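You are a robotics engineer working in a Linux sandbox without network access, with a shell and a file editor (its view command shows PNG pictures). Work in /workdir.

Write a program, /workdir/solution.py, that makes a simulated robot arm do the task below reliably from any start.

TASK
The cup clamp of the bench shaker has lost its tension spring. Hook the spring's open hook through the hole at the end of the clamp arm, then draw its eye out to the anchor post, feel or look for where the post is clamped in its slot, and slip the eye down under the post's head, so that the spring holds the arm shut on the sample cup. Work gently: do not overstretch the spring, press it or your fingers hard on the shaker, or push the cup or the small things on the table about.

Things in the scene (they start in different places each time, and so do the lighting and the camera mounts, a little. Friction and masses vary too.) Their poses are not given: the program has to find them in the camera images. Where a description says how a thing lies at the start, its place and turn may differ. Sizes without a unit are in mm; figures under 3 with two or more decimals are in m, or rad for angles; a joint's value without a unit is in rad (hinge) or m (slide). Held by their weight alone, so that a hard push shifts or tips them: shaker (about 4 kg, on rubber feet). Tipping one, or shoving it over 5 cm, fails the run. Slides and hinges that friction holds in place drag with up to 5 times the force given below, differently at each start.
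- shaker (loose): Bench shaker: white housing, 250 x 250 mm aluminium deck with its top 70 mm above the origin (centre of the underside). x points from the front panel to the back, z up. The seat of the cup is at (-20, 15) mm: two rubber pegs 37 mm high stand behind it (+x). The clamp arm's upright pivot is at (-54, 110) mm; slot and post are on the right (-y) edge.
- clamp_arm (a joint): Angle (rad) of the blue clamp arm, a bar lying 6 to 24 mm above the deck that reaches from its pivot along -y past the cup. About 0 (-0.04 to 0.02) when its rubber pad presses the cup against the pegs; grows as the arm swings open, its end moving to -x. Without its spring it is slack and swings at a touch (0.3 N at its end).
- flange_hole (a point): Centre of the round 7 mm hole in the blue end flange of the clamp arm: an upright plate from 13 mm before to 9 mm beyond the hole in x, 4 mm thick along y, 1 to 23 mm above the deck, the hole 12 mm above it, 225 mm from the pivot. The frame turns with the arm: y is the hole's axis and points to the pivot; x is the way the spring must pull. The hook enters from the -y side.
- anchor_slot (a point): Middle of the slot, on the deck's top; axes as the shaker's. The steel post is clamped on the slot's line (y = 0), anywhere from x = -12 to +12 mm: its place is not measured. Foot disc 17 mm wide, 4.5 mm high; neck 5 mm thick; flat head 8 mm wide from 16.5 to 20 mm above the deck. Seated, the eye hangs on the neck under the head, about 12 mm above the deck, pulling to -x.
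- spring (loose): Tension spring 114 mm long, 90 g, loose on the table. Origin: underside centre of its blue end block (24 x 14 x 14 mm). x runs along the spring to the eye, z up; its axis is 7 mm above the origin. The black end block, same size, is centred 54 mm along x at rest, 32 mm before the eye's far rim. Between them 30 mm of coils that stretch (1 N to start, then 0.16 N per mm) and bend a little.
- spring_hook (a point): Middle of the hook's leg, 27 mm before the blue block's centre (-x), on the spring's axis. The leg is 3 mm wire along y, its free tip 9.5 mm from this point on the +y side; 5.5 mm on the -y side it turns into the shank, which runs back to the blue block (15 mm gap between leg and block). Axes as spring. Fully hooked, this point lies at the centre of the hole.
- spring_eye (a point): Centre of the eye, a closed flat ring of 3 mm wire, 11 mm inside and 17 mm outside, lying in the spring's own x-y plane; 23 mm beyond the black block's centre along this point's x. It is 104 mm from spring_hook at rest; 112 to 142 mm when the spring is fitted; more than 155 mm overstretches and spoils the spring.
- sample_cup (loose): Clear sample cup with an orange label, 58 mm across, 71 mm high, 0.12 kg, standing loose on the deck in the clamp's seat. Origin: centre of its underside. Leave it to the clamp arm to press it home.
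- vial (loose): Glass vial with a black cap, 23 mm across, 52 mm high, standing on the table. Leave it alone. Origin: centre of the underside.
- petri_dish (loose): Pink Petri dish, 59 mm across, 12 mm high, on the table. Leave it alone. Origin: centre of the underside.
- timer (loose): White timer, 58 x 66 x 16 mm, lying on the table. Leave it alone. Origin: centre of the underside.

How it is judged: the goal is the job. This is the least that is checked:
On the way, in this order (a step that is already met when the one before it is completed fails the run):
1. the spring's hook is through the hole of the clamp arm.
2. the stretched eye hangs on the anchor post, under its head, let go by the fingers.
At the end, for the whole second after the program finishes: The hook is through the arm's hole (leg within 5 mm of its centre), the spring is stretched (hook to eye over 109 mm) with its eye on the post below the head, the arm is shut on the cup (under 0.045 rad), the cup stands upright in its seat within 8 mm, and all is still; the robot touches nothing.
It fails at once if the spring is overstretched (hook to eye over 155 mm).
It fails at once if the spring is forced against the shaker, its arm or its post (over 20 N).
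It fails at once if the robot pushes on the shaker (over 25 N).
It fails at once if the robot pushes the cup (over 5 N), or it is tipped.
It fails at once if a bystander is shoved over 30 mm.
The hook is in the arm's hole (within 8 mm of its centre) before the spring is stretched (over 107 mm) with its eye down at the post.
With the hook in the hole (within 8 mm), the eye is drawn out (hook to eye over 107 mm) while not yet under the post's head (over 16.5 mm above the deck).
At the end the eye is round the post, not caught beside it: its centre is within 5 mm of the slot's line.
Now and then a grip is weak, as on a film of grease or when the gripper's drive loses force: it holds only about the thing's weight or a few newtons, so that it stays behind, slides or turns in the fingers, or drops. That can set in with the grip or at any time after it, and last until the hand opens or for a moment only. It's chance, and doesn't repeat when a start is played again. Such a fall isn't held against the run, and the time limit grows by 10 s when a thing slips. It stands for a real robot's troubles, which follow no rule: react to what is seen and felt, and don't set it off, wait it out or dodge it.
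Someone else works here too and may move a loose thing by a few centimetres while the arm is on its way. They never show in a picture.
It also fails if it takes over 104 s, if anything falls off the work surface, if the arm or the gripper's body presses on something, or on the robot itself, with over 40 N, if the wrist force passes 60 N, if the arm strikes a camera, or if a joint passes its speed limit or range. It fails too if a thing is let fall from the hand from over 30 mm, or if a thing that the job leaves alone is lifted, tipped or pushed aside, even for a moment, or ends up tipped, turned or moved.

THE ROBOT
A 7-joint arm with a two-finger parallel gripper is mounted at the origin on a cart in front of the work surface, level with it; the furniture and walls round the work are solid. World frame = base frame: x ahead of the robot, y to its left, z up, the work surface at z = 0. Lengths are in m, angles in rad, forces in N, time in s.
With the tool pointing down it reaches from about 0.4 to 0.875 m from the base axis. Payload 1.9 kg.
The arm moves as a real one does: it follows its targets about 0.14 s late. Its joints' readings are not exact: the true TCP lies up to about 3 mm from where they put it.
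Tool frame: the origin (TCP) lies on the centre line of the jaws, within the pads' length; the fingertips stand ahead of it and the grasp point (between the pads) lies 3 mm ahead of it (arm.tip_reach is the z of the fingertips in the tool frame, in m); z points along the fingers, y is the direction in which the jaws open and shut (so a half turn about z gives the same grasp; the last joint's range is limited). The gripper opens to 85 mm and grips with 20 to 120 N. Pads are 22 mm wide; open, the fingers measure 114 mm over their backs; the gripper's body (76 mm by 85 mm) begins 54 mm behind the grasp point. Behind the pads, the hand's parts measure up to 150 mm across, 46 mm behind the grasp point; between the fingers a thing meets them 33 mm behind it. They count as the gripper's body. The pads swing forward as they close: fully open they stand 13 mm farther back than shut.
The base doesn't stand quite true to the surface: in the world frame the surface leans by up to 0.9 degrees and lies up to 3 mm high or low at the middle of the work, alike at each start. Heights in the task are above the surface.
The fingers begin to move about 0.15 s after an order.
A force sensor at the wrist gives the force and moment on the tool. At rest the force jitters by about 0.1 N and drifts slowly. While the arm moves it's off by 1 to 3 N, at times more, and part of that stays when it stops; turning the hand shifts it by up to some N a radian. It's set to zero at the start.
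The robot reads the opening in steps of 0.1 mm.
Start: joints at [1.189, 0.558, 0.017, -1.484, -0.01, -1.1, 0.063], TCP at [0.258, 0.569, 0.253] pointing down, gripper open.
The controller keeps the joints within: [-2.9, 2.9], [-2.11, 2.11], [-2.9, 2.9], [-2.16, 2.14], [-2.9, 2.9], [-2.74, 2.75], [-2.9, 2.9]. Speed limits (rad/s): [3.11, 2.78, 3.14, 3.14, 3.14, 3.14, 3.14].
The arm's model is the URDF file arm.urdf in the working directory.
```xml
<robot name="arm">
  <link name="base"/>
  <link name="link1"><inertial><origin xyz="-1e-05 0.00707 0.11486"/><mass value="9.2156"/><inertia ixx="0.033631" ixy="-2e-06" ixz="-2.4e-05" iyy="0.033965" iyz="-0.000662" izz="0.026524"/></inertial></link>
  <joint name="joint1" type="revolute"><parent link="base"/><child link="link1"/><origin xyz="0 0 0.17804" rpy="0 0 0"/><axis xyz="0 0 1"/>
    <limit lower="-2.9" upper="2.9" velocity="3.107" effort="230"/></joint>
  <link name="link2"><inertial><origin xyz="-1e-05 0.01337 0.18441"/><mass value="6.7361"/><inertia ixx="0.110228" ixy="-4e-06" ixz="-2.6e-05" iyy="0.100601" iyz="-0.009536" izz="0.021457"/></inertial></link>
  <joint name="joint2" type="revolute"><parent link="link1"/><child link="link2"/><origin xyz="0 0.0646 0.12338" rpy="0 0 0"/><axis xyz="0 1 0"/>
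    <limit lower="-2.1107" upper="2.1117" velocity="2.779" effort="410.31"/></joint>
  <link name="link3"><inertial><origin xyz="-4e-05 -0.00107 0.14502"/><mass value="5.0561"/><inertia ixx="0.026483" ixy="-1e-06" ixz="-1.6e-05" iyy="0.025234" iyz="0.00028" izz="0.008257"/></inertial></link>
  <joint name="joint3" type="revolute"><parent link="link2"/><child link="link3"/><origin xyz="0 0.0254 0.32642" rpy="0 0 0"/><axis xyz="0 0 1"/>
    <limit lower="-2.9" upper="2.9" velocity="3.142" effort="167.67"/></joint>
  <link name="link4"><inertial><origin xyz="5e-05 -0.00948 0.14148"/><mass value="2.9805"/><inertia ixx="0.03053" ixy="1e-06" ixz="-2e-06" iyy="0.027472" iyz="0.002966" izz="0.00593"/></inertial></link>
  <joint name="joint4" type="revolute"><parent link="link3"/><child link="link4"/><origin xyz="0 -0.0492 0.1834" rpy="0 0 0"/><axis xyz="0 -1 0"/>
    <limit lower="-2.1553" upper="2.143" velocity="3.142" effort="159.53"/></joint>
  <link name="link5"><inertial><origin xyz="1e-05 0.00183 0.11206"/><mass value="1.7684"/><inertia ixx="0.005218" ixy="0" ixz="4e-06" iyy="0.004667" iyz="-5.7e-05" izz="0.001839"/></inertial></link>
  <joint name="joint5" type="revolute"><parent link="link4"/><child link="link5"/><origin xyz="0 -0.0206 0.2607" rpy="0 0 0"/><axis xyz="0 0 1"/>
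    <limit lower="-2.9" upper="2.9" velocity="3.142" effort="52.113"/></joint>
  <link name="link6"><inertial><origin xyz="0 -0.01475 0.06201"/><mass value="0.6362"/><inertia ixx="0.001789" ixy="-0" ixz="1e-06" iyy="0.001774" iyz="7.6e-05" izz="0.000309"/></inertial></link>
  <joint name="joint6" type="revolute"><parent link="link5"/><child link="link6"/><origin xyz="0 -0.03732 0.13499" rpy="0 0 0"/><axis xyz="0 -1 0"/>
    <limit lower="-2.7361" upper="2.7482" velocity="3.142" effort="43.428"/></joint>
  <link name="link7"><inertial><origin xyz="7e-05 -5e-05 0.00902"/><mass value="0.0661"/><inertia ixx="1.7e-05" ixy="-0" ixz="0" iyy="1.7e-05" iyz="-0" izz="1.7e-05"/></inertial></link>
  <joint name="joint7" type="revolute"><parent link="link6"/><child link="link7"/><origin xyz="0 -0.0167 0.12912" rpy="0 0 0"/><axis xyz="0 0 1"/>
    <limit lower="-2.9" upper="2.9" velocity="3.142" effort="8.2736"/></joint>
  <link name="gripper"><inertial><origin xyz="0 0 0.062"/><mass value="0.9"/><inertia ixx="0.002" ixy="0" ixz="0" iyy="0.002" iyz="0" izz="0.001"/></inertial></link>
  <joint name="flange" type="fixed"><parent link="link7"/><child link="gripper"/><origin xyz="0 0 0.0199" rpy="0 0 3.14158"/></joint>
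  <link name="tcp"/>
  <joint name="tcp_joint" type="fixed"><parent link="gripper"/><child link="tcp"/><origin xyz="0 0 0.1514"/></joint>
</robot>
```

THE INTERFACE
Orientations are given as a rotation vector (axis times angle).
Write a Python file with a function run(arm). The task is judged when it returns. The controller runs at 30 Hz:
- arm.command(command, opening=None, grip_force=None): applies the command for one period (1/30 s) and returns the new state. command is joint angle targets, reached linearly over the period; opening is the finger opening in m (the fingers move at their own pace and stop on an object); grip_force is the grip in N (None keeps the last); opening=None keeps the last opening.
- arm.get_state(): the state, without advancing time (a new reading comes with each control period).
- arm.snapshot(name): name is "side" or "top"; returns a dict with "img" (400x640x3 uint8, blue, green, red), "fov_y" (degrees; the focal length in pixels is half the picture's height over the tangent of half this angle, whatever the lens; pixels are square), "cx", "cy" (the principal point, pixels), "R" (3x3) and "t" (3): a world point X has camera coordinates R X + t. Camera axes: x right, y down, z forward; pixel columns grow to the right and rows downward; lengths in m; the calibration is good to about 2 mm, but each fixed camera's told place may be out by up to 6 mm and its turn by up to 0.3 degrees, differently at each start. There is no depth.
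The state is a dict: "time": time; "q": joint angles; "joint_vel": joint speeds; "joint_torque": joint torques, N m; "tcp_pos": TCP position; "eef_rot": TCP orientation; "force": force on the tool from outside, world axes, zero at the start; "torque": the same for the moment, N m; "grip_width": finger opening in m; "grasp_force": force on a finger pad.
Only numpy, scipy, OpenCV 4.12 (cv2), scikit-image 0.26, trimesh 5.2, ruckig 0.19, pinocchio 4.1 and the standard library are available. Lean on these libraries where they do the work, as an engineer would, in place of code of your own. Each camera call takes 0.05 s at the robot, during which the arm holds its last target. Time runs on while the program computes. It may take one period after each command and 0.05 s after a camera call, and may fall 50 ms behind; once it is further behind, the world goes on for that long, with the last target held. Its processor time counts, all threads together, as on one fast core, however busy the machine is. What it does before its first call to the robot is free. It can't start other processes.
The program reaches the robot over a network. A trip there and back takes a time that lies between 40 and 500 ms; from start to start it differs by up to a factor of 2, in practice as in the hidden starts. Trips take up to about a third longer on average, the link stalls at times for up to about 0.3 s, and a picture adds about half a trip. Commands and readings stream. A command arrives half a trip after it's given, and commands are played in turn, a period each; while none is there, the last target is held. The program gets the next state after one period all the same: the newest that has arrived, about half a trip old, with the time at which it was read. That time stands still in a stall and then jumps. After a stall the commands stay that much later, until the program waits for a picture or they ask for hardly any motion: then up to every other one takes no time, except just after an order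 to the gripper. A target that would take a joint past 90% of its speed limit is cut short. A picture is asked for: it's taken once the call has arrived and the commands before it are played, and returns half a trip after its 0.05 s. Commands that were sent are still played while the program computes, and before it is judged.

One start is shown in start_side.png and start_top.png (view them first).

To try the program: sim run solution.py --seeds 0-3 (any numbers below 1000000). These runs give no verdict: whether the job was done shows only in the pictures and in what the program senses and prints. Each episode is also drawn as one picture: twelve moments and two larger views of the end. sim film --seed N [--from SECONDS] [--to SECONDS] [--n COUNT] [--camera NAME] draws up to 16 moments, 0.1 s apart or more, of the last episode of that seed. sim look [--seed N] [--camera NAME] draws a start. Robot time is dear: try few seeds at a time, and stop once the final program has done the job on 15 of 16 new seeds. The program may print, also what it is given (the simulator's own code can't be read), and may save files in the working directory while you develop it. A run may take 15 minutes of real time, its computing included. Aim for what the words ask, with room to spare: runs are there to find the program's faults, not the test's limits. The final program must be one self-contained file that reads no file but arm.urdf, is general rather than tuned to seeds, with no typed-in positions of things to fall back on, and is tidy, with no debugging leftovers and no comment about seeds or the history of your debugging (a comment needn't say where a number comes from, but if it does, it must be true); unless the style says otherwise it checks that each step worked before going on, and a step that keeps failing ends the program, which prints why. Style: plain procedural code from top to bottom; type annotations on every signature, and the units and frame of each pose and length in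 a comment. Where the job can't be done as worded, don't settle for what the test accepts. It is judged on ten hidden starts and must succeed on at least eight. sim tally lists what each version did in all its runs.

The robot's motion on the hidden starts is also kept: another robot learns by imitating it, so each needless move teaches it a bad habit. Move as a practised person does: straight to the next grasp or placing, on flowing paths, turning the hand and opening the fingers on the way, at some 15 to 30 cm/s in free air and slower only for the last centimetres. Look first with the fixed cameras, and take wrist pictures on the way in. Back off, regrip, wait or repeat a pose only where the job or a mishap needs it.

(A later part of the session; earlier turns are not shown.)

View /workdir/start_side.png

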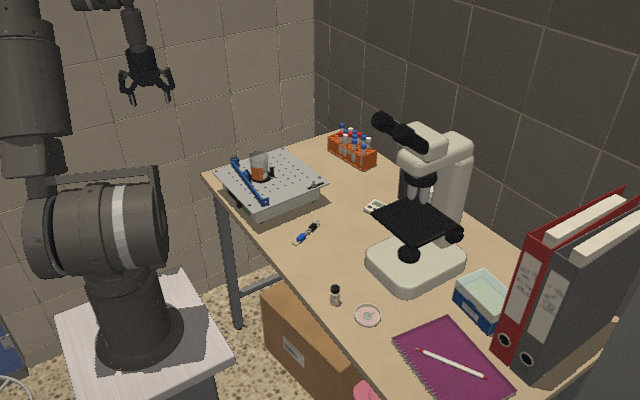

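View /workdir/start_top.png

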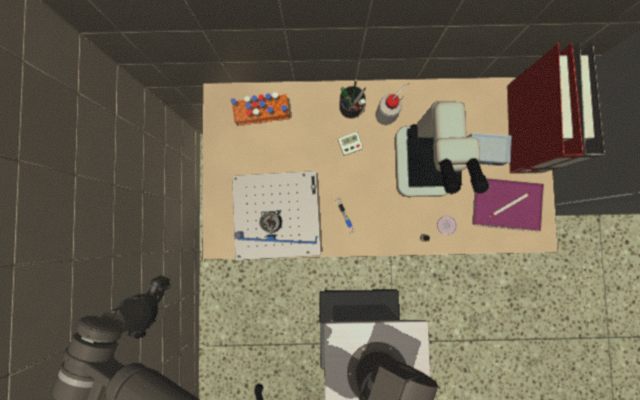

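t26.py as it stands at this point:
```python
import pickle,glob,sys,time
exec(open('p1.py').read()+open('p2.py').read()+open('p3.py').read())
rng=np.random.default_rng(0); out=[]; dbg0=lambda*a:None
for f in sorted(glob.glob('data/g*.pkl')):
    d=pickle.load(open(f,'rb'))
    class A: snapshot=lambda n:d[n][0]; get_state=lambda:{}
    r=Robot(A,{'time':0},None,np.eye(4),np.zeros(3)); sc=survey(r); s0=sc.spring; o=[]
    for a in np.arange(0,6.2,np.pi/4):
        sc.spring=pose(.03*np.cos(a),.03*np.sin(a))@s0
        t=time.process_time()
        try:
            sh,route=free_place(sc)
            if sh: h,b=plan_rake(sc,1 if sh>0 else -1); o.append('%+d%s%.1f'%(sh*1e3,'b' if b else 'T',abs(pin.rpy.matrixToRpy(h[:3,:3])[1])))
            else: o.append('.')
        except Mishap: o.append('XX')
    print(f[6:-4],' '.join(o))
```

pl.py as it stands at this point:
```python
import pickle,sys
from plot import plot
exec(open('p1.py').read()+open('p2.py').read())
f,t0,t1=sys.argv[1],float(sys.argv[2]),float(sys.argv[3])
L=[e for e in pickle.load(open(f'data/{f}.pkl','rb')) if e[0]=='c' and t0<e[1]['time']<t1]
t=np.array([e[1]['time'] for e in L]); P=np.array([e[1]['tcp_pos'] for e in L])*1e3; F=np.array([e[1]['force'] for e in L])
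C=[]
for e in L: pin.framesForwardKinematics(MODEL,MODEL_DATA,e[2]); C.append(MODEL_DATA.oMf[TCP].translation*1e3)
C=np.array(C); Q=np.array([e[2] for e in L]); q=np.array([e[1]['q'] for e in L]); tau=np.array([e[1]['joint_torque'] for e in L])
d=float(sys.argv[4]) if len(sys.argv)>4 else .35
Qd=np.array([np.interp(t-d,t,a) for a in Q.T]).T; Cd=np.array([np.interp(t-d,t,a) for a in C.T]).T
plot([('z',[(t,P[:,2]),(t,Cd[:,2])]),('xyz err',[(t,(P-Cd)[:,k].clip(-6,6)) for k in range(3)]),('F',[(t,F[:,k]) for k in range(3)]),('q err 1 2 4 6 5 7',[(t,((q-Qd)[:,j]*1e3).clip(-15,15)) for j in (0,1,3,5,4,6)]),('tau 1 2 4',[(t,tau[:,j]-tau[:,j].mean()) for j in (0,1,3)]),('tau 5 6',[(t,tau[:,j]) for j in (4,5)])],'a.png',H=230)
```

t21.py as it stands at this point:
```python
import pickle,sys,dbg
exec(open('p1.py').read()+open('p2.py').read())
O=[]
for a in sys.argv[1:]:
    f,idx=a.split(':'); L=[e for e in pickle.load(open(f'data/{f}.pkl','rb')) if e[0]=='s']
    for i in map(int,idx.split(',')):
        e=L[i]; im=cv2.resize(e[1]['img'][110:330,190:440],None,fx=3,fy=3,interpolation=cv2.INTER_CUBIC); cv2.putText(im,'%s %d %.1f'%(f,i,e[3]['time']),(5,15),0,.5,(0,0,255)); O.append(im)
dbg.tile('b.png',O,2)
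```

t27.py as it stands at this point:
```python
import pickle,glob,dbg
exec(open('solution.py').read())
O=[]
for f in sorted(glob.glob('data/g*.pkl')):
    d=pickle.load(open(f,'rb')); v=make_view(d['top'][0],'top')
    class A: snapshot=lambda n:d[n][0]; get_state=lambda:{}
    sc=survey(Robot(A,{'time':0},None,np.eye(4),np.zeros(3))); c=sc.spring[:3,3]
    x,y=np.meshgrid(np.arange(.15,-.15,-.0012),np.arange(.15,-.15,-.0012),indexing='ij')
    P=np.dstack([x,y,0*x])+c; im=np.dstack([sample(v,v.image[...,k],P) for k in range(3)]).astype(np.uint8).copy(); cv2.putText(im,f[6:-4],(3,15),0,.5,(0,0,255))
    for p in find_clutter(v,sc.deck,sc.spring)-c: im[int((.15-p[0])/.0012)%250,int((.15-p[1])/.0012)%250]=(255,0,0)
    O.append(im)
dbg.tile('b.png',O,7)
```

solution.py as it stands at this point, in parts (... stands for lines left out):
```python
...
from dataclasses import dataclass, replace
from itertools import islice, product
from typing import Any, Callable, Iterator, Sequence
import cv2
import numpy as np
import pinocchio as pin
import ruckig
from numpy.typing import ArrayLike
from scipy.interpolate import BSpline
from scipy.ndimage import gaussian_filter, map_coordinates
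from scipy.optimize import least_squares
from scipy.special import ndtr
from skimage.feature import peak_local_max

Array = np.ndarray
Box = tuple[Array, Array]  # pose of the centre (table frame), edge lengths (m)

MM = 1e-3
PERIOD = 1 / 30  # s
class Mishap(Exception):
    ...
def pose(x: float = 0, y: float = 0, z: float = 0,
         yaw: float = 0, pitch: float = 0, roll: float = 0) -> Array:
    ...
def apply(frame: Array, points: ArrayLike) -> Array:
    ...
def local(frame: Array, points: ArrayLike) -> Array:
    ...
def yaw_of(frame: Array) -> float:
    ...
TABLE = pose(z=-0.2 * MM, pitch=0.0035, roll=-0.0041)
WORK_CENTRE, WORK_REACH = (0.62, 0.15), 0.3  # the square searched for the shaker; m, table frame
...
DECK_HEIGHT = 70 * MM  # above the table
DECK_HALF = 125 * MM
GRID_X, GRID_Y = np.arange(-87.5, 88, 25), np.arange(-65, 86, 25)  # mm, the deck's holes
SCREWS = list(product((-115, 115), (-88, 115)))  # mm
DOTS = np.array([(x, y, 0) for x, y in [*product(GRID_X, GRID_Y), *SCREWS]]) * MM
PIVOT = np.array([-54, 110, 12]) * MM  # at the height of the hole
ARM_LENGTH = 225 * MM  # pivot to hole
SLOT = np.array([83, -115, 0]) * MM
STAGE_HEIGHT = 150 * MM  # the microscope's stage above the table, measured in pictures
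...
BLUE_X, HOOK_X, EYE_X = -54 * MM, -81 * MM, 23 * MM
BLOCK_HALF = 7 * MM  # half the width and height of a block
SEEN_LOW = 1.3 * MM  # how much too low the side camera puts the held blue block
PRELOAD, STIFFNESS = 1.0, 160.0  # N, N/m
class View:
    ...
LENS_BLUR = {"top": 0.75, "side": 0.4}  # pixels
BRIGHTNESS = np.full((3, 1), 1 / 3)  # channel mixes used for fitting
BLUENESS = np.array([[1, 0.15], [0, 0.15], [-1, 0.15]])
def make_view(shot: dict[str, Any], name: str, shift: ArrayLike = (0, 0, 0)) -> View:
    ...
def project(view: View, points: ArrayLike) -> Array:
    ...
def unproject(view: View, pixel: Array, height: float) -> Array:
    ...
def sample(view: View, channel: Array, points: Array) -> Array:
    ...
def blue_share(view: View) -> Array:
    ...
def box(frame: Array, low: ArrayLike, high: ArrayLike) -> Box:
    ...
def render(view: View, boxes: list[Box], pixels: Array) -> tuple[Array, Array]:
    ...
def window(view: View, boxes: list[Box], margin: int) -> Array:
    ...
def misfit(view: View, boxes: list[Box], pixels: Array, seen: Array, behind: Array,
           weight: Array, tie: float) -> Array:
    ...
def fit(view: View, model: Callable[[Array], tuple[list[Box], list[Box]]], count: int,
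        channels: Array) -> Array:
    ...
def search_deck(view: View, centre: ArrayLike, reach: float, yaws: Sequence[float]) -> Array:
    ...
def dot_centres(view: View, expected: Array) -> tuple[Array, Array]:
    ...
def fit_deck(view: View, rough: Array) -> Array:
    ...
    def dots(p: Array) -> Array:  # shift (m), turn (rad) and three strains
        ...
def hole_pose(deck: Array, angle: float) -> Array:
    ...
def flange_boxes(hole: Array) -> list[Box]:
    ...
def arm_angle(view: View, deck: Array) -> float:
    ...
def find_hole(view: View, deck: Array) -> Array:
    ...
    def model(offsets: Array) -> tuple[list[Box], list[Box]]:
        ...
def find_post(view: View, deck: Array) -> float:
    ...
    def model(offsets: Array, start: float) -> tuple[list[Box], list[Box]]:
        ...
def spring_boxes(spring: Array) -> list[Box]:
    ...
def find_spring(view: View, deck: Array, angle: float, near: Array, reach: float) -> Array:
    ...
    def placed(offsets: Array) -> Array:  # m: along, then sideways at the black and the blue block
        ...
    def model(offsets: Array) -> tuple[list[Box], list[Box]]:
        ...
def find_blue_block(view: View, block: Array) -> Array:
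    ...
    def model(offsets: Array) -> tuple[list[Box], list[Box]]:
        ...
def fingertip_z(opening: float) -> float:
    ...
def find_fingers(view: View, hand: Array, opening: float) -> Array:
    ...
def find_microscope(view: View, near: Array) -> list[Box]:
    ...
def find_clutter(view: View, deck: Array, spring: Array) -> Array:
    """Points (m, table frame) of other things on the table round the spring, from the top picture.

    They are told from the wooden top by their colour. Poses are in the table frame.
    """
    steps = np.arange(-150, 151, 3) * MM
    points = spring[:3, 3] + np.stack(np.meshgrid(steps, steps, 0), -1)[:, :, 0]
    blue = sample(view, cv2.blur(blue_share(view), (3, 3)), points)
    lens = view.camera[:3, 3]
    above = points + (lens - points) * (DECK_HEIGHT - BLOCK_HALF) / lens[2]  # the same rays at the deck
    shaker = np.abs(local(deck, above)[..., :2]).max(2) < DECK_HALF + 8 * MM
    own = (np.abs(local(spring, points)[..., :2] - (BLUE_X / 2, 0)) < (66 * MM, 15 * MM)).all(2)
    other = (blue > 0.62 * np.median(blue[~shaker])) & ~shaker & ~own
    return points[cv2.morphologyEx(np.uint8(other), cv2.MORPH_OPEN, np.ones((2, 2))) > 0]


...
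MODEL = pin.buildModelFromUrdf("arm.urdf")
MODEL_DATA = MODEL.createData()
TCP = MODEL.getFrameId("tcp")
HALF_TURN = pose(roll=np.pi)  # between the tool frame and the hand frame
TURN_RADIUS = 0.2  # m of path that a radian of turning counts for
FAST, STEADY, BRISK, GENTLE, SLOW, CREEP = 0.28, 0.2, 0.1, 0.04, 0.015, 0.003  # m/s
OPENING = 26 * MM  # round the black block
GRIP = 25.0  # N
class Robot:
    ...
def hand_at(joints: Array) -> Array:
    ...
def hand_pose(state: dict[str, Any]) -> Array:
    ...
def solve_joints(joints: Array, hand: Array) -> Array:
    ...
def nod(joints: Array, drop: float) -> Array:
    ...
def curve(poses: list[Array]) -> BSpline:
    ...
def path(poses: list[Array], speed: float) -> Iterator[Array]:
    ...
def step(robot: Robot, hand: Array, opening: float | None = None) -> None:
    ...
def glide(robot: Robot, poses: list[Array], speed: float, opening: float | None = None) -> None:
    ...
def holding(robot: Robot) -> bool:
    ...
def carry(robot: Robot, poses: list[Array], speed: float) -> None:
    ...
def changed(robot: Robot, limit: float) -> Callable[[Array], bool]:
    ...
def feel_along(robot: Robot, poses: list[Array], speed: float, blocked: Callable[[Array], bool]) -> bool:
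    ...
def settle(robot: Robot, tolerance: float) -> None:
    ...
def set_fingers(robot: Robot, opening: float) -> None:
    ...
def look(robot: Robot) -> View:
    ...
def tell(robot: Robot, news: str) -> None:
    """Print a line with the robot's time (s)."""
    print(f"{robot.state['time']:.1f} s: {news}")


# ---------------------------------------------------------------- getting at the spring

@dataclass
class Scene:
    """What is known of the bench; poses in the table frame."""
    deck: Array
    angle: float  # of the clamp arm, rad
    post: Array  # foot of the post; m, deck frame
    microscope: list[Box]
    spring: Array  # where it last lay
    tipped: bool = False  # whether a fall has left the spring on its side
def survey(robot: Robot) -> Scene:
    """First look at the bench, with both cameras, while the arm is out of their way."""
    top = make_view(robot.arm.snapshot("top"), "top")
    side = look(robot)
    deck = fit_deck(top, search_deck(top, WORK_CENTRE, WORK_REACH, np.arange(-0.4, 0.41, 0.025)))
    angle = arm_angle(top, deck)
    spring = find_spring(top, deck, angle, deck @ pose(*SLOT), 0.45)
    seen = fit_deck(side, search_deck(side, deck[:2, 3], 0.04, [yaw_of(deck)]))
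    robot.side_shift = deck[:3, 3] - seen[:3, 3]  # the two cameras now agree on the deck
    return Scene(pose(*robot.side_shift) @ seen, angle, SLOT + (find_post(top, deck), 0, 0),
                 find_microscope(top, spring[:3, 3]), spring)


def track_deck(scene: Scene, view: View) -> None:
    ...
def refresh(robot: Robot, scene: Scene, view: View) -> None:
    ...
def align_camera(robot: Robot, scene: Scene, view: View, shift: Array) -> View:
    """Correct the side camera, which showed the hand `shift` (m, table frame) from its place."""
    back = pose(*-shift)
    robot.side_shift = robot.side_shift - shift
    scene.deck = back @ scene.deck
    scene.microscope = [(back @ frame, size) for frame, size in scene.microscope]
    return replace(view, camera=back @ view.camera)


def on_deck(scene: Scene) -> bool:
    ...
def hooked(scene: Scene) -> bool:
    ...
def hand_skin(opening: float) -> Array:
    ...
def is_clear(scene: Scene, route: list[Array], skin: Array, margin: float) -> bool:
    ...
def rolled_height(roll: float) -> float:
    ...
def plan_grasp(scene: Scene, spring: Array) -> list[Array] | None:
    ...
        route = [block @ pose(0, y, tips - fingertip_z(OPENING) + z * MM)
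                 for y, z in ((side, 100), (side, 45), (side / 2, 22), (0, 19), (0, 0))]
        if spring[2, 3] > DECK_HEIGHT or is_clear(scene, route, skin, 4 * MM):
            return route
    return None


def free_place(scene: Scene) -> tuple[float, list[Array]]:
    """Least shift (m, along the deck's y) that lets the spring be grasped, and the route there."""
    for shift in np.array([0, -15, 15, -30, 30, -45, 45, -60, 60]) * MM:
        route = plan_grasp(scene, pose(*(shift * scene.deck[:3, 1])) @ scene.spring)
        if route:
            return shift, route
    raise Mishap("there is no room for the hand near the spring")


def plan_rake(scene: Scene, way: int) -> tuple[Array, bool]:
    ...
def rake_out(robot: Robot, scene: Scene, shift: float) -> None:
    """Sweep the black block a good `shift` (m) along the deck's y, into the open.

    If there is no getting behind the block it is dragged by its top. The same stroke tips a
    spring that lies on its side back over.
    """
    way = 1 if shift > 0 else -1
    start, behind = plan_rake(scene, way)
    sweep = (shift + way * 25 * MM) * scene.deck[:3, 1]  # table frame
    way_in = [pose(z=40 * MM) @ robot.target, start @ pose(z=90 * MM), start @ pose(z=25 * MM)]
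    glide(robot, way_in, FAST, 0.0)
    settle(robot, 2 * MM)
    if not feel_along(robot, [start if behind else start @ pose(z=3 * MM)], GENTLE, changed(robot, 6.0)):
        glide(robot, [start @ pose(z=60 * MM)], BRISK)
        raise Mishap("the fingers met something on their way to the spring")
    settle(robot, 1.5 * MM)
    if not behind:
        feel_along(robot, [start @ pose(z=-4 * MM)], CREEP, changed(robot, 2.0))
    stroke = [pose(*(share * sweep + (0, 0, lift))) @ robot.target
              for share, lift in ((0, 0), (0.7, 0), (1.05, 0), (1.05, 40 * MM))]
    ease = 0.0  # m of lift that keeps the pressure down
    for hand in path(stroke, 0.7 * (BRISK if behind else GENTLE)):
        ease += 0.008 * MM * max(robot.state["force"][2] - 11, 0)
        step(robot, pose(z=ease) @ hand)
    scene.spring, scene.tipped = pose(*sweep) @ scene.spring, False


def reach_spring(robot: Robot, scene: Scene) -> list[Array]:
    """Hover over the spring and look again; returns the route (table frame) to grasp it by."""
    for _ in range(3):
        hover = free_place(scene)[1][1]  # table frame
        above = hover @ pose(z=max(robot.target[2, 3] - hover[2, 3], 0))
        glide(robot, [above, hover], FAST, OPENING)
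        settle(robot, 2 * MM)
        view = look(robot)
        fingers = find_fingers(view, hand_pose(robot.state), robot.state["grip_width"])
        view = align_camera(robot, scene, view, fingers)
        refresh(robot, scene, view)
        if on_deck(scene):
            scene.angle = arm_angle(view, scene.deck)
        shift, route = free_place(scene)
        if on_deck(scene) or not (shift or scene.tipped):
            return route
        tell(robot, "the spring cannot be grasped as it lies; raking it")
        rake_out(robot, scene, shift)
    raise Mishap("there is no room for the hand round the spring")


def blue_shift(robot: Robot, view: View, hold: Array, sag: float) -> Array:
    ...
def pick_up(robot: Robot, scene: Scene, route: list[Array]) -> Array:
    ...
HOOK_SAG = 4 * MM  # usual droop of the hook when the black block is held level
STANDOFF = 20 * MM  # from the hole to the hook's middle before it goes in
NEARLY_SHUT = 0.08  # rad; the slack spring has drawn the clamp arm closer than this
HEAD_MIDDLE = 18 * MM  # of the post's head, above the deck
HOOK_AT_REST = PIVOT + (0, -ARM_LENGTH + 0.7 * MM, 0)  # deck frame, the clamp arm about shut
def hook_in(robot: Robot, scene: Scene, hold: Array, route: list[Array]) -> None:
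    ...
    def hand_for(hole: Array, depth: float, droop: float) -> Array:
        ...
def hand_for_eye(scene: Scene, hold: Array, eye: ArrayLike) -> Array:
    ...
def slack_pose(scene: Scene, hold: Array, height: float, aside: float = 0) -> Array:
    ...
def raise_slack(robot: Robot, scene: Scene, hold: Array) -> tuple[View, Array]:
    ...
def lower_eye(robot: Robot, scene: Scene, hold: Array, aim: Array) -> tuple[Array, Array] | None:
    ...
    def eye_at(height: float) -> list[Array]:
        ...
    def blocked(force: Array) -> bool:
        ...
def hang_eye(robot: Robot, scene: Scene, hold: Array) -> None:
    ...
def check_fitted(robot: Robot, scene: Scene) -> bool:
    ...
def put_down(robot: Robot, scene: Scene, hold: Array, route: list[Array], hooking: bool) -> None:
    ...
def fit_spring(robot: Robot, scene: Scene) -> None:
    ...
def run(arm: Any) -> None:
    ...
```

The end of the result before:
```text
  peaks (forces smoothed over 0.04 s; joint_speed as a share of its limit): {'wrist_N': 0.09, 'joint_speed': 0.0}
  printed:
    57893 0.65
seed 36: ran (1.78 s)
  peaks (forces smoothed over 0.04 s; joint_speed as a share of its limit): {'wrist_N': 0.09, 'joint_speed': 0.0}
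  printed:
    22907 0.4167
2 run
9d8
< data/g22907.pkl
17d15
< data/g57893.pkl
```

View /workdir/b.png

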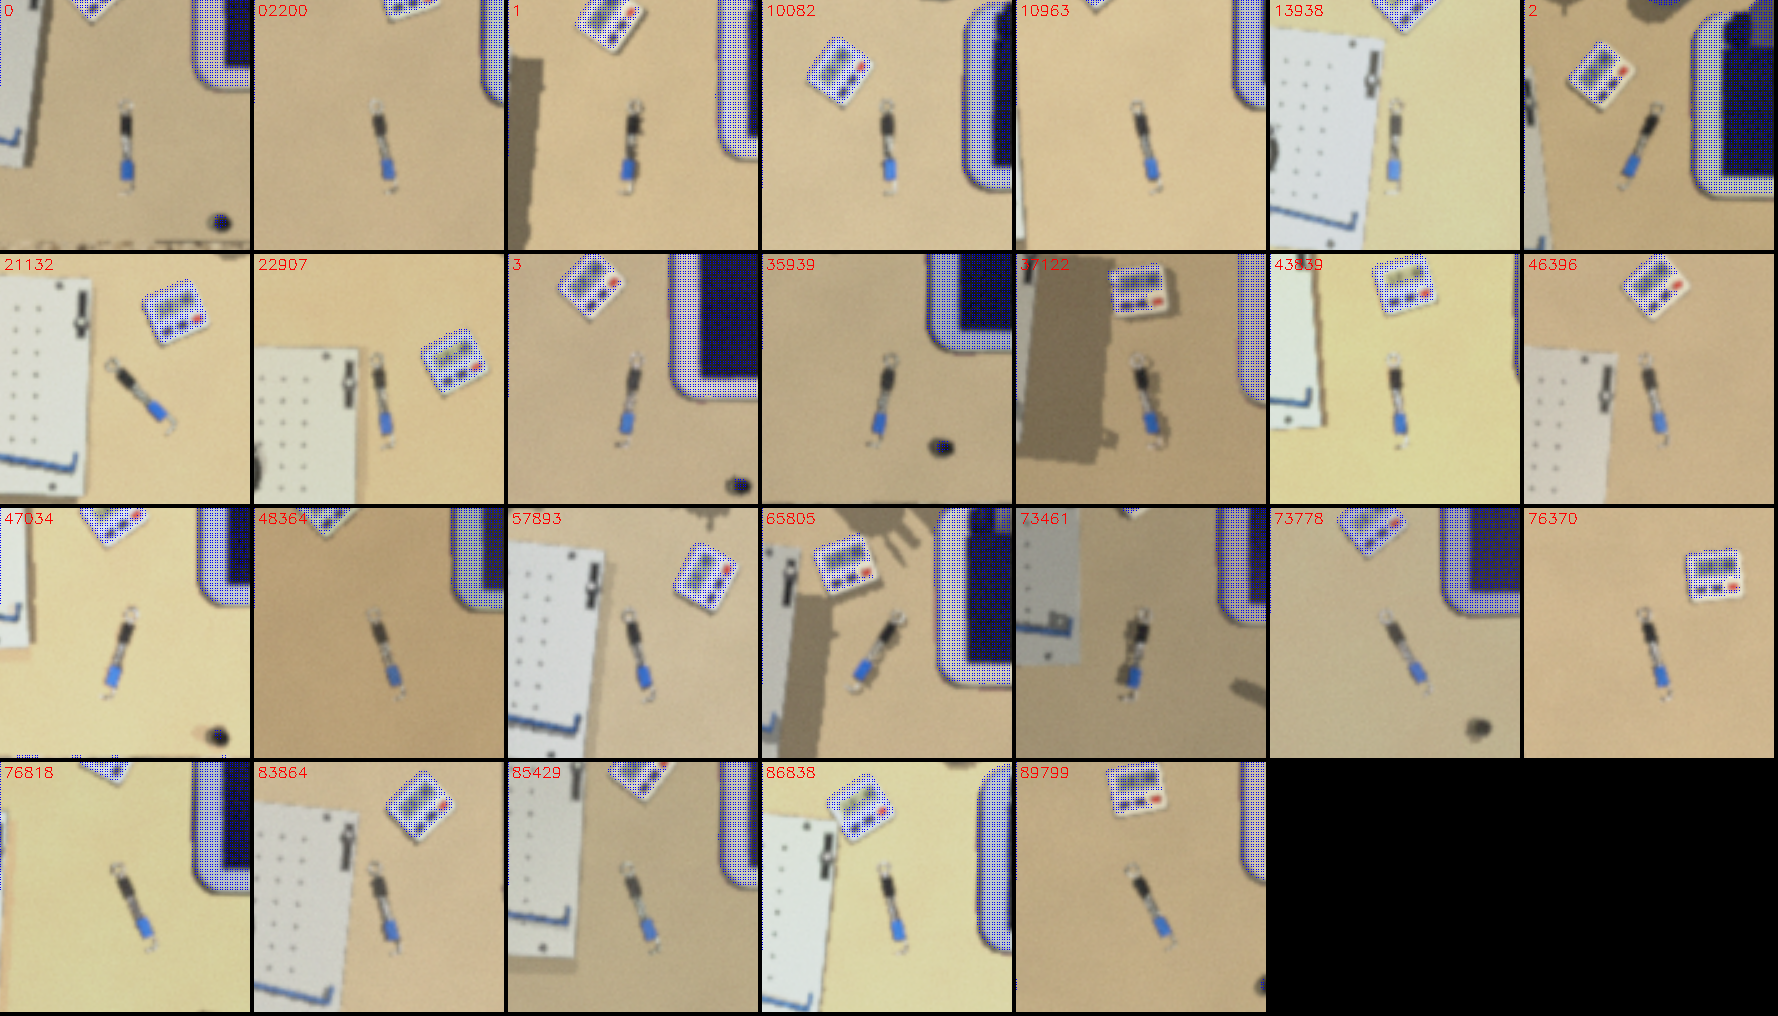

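```bash
cd /workdir && export OMP_NUM_THREADS=1; python - <<'E'
s=open('solution.py').read()
def rep(a,b):
    global s
    assert s.count(a)==1,(s.count(a),a)
    s=s.replace(a,b)
rep("    other = (blue > 0.62 * np.median(blue[~shaker])) & ~shaker & ~own\n","    wood = np.median(blue[~shaker])\n    other = (np.abs(blue - wood) > 0.38 * abs(wood)) & ~shaker & ~own\n")
rep("from scipy.special import ndtr\n","from scipy.spatial.distance import cdist\nfrom scipy.special import ndtr\n")
rep("    microscope: list[Box]\n","    microscope: list[Box]\n    clutter: Array  # points of the things to be left alone; m, table frame\n")
rep("find_microscope(top, spring[:3, 3]), spring)","find_microscope(top, spring[:3, 3]), find_clutter(top, deck, spring), spring)")
rep("    scene.deck = back @ scene.deck\n","    scene.deck, scene.clutter = back @ scene.deck, scene.clutter - shift\n")
i=s.index('def free_place'); j=s.index('    way_in = [pose(z=40 * MM)')
s=s[:i]+'''def stroke_is_clear(scene: Scene, sweep: Array) -> bool:
    """Whether the spring, raked by `sweep` (m, deck frame), and then the fingers miss the clutter."""
    outline = np.array([(EYE_X, 0, 0), (0, 16 * MM, 0), (0, -16 * MM, 0), (BLUE_X, 0, 0), (HOOK_X, 0, 0)])
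    swing = 1 if sweep[0] else 1.4  # pushed from behind, it pivots, and the eye outruns the block
    travel = np.outer((swing, 1, 1, 1, 1), scene.deck[:3, :3] @ sweep)  # m, table frame
    points = np.vstack([apply(scene.spring, outline) + share * travel for share in np.linspace(0.3, 1, 6)])
    return cdist(points[:, :2], scene.clutter[:, :2]).min(initial=1) > 15 * MM


def free_place(scene: Scene) -> tuple[Array, list[Array]]:
    """The rake stroke (m, deck frame) needed before a grasp, zero if none, and the route to it."""
    for back, side in product((0, -25, -50), (0, -15, 15, -30, 30, -45, 45, -60, 60)):  # mm, deck frame
        sweep = np.array([back, side + 25 * np.sign(side), 0]) * MM  # with room to spare
        route = plan_grasp(scene, pose(*scene.deck[:3, :3] @ (back, side, 0) * MM) @ scene.spring)
        if route and (not sweep.any() or stroke_is_clear(scene, sweep)):
            return sweep, route
    raise Mishap("there is no room for the hand near the spring")


def plan_rake(scene: Scene, sweep: Array) -> tuple[Array, bool]:
    """Hand pose (table frame) to rake from, and whether it is behind the black block or on top.

    The shut fingers lean the way of the stroke `sweep` (m, deck frame), as little as will do,
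    and their lower corner does the work. A slanting stroke can only be made from on top.
    """
    x, y, _ = local(scene.deck, scene.spring[:3, 3])
    way, skin = 1 if sweep[1] > 0 else -1, hand_skin(0)
    skew = yaw_of(scene.spring) - yaw_of(scene.deck)
    beyond = (BLOCK_HALF + 9 * MM * abs(np.sin(skew))) / max(abs(np.cos(skew)), 0.5) + 5 * MM
    for behind, lean in product([False] if sweep[0] else [True, False], np.arange(0.1, 0.7, 0.05)):
        aside = beyond + BLOCK_HALF * np.tan(lean) if behind else 1 * MM  # m, from the block's centre
        corner = scene.deck @ pose(x, y - way * aside, (1 if behind else 2) * BLOCK_HALF - DECK_HEIGHT)
        hand = corner @ pose(yaw=-np.pi / 2, pitch=-way * lean) @ pose(way * 11 * MM, 0, -fingertip_z(0))
        ends = hand @ pose(z=90 * MM), pose(*scene.deck[:3, :3] @ sweep) @ hand
        if all(is_clear(scene, [end, hand], skin, 3 * MM) for end in ends):
            return hand, behind
    raise Mishap("the spring lies where the fingers cannot get at it")


def rake_out(robot: Robot, scene: Scene, sweep: Array) -> None:
    """Push or drag the black block into the open, by the stroke `sweep` (m, deck frame)."""
    start, behind = plan_rake(scene, sweep)
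    travel = scene.deck[:3, :3] @ sweep  # m, table frame
'''+s[j:]
rep("pose(*(share * sweep + (0, 0, lift)))","pose(*(share * travel + (0, 0, lift)))")
rep("pose(*sweep) @ scene.spring, False","pose(*travel) @ scene.spring, False")
rep('''        shift, route = free_place(scene)
        if on_deck(scene) or not (shift or scene.tipped):
            return route
''','''        sweep, route = free_place(scene)
        if scene.tipped and not on_deck(scene) and not sweep.any():
            sweep = np.array([0, -25, 0]) * MM  # deck frame; a push at its top edge tips it back over
        if not sweep.any():
            return route
''')
rep("rake_out(robot, scene, shift)","rake_out(robot, scene, sweep)")
open('solution.py','w').write(s)
E
cat > t26.py <<'E'
import pickle,glob,sys,time
exec(open('solution.py').read())
for f in sorted(glob.glob('data/g*.pkl')):
    d=pickle.load(open(f,'rb'))
    class A: snapshot=lambda n:d[n][0]; get_state=lambda:{}
    r=Robot(A,{'time':0},None,np.eye(4),np.zeros(3)); sc=survey(r); s0=sc.spring; o=[]; T=0
    for m,a in [(0,0)]+[(.025,a) for a in np.arange(0,6.2,np.pi/4)]:
        sc.spring=pose(m*np.cos(a),m*np.sin(a))@s0; t=time.process_time()
        try:
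            sw,route=free_place(sc)
            if sw.any(): h,b=plan_rake(sc,sw); o.append('%d,%d%s%.1f'%(*sw[:2]*1e3,'b' if b else 'T',abs(pin.rpy.matrixToRpy(h[:3,:3])[1])))
            else: o.append('.')
        except Mishap as e: o.append('X'+str(e)[4])
        T=max(T,time.process_time()-t)
    if set(o)!={'.'}: print(f[6:-4],len(sc.clutter),'%.2fs'%T,o[0],'|',' '.join(o[1:]))
E
python t26.py; python t27.py
```

View /workdir/b.png

```text
13938 187 0.08s 0,-55b0.6 | 0,-55T0.3 Xs Xs 0,-70T0.6 0,-55b0.5 0,-40b0.1 . 0,-40b0.2
2 2806 0.06s . | . . . . . 0,40b0.3 0,55b0.4 0,40b0.3
21132 438 0.07s 0,-40b0.3 | -25,-40T0.1 -25,-55T0.2 0,-55T0.3 0,-55T0.1 0,-40b0.3 . . .
22907 401 0.14s -50,-55T0.2 | Xe Xs Xs Xs -25,-55T0.2 -25,-40T0.1 . Xe
3 2474 0.06s . | . . . . . 0,40b0.4 0,55b0.4 0,40b0.4
35939 1357 0.04s . | . . . . . . . 0,40b0.3
46396 336 0.05s 0,-40b0.2 | . 0,-55T0.3 Xs 0,-55T0.2 0,-40b0.3 . . .
57893 434 0.11s 0,-40b0.2 | -25,-40T0.1 -25,-55T0.3 0,-70T0.4 0,-55b0.6 0,-40b0.1 . . .
65805 2555 0.07s . | . . . . . . 0,40b0.3 .
73778 1717 0.06s . | . . . . . . . 0,40b0.2
83864 426 0.08s 0,-55T0.1 | 0,-55T0.1 Xs Xs Xs 0,-40b0.4 . . 0,-40b0.1
85429 1007 0.03s . | . 0,-40b0.1 0,-40b0.2 . . . . .
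86838 1403 0.03s . | . 0,-40b0.2 0,-40b0.2 . . . . .
```

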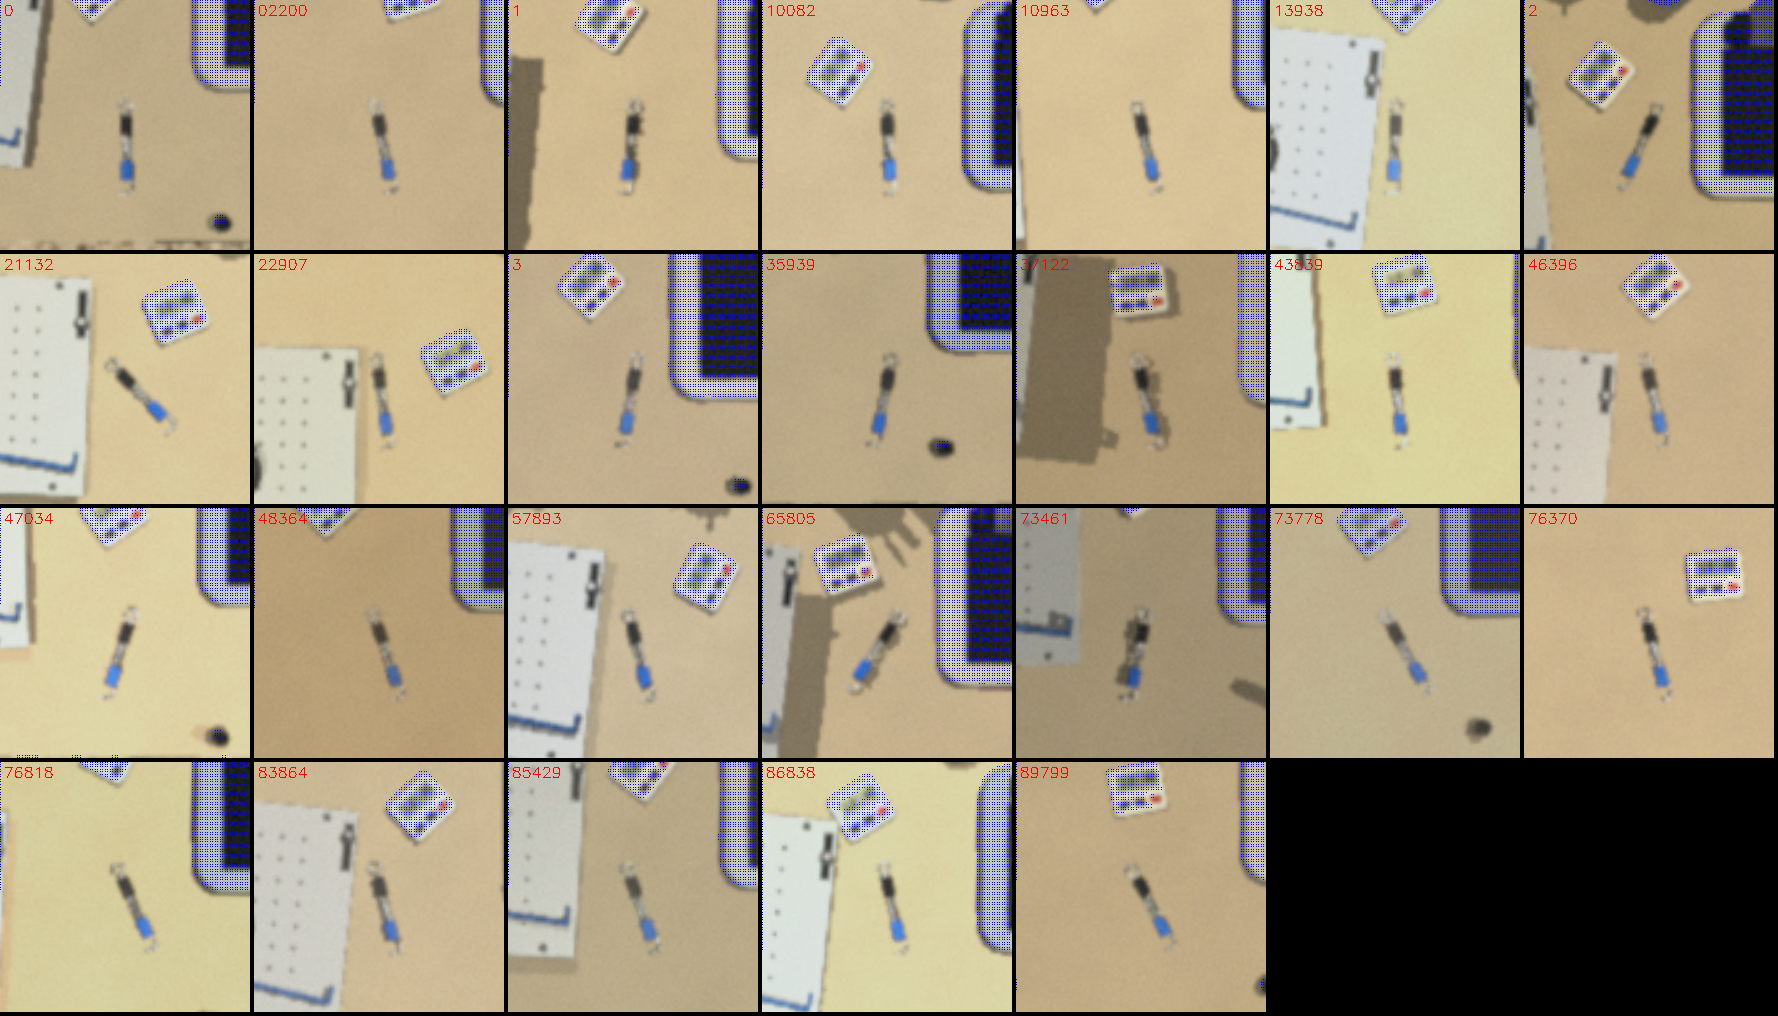

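```bash
cd /workdir && sed -i 's/    for back, side in product((0, -25, -50), (0, -15, 15, -30, 30, -45, 45, -60, 60)):  # mm, deck frame/    for back, side in product((0, -25, -50, -75), (0, -15, 15, -30, 30, -45, 45, -60, 60)):  # mm/' solution.py && (cat solution.py; echo "TAG='s1'"; cat rec.py) > dev.py && sim run dev.py --seeds 36,21 | grep -v drawn; sim tally | tail -2; OMP_NUM_THREADS=1 python pl.py s1_22907 6 18; python t21.py s1_22907:2,3 s1_83864:2,3
```

View /workdir/a.png

View /workdir/b.png

```text
seed 36: ran (35.39 s, 0.77 s of it while the program computed)
  peaks (forces smoothed over 0.04 s; joint_speed as a share of its limit): {'wrist_N': 9.19, 'joint_speed': 0.37}
  printed:
    4.4 s: the spring cannot be grasped as it lies; raking it
    34.0 s: the spring is fitted
    log 22907
seed 21: stopped at 10.75 s: the force at the wrist passed 60 N (10.75 s, 0.34 s of it while the program computed)
  peaks (forces smoothed over 0.04 s; joint_speed as a share of its limit): {'wrist_N': 60.4, 'joint_speed': 0.4}
  printed:
    4.2 s: the spring cannot be grasped as it lies; raking it
    EXC ) @ hand)
        ~~~~^^^^^^^^^^^^^^^^^^^^^^^^^^^^
      File "/workdir/dev.py", line 585, in step
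        state = robot.arm.command(robot.joints, opening, None if opening is None else GRIP)
      File "/workdir/dev.py", line 1118, in command
        def command(s,q,o=None,g=None): r=s.a.command(q,o,g); s.log.append(('c',r,np.array(q),o)); return r
                                          ~~~~~~~~~~~^^^^^^^
    Over: ended
    
    log 83864
2 run
version 22, dev.py: 2 runs, on seeds 21,36; peak wrist force 60 N, highest fall 0 mm, largest shift of a thing to be left alone 0 mm
The program as it stands hasn't run.
Traceback (most recent call last):
  File "/workdir/t21.py", line 7, in <module>
    e=L[i]; im=cv2.resize(e[1]['img'][110:330,190:440],None,fx=3,fy=3,interpolation=cv2.INTER_CUBIC); cv2.putText(im,'%s %d %.1f'%(f,i,e[3]['time']),(5,15),0,.5,(0,0,255)); O.append(im)
      ~^^^
IndexError: list index out of range
```

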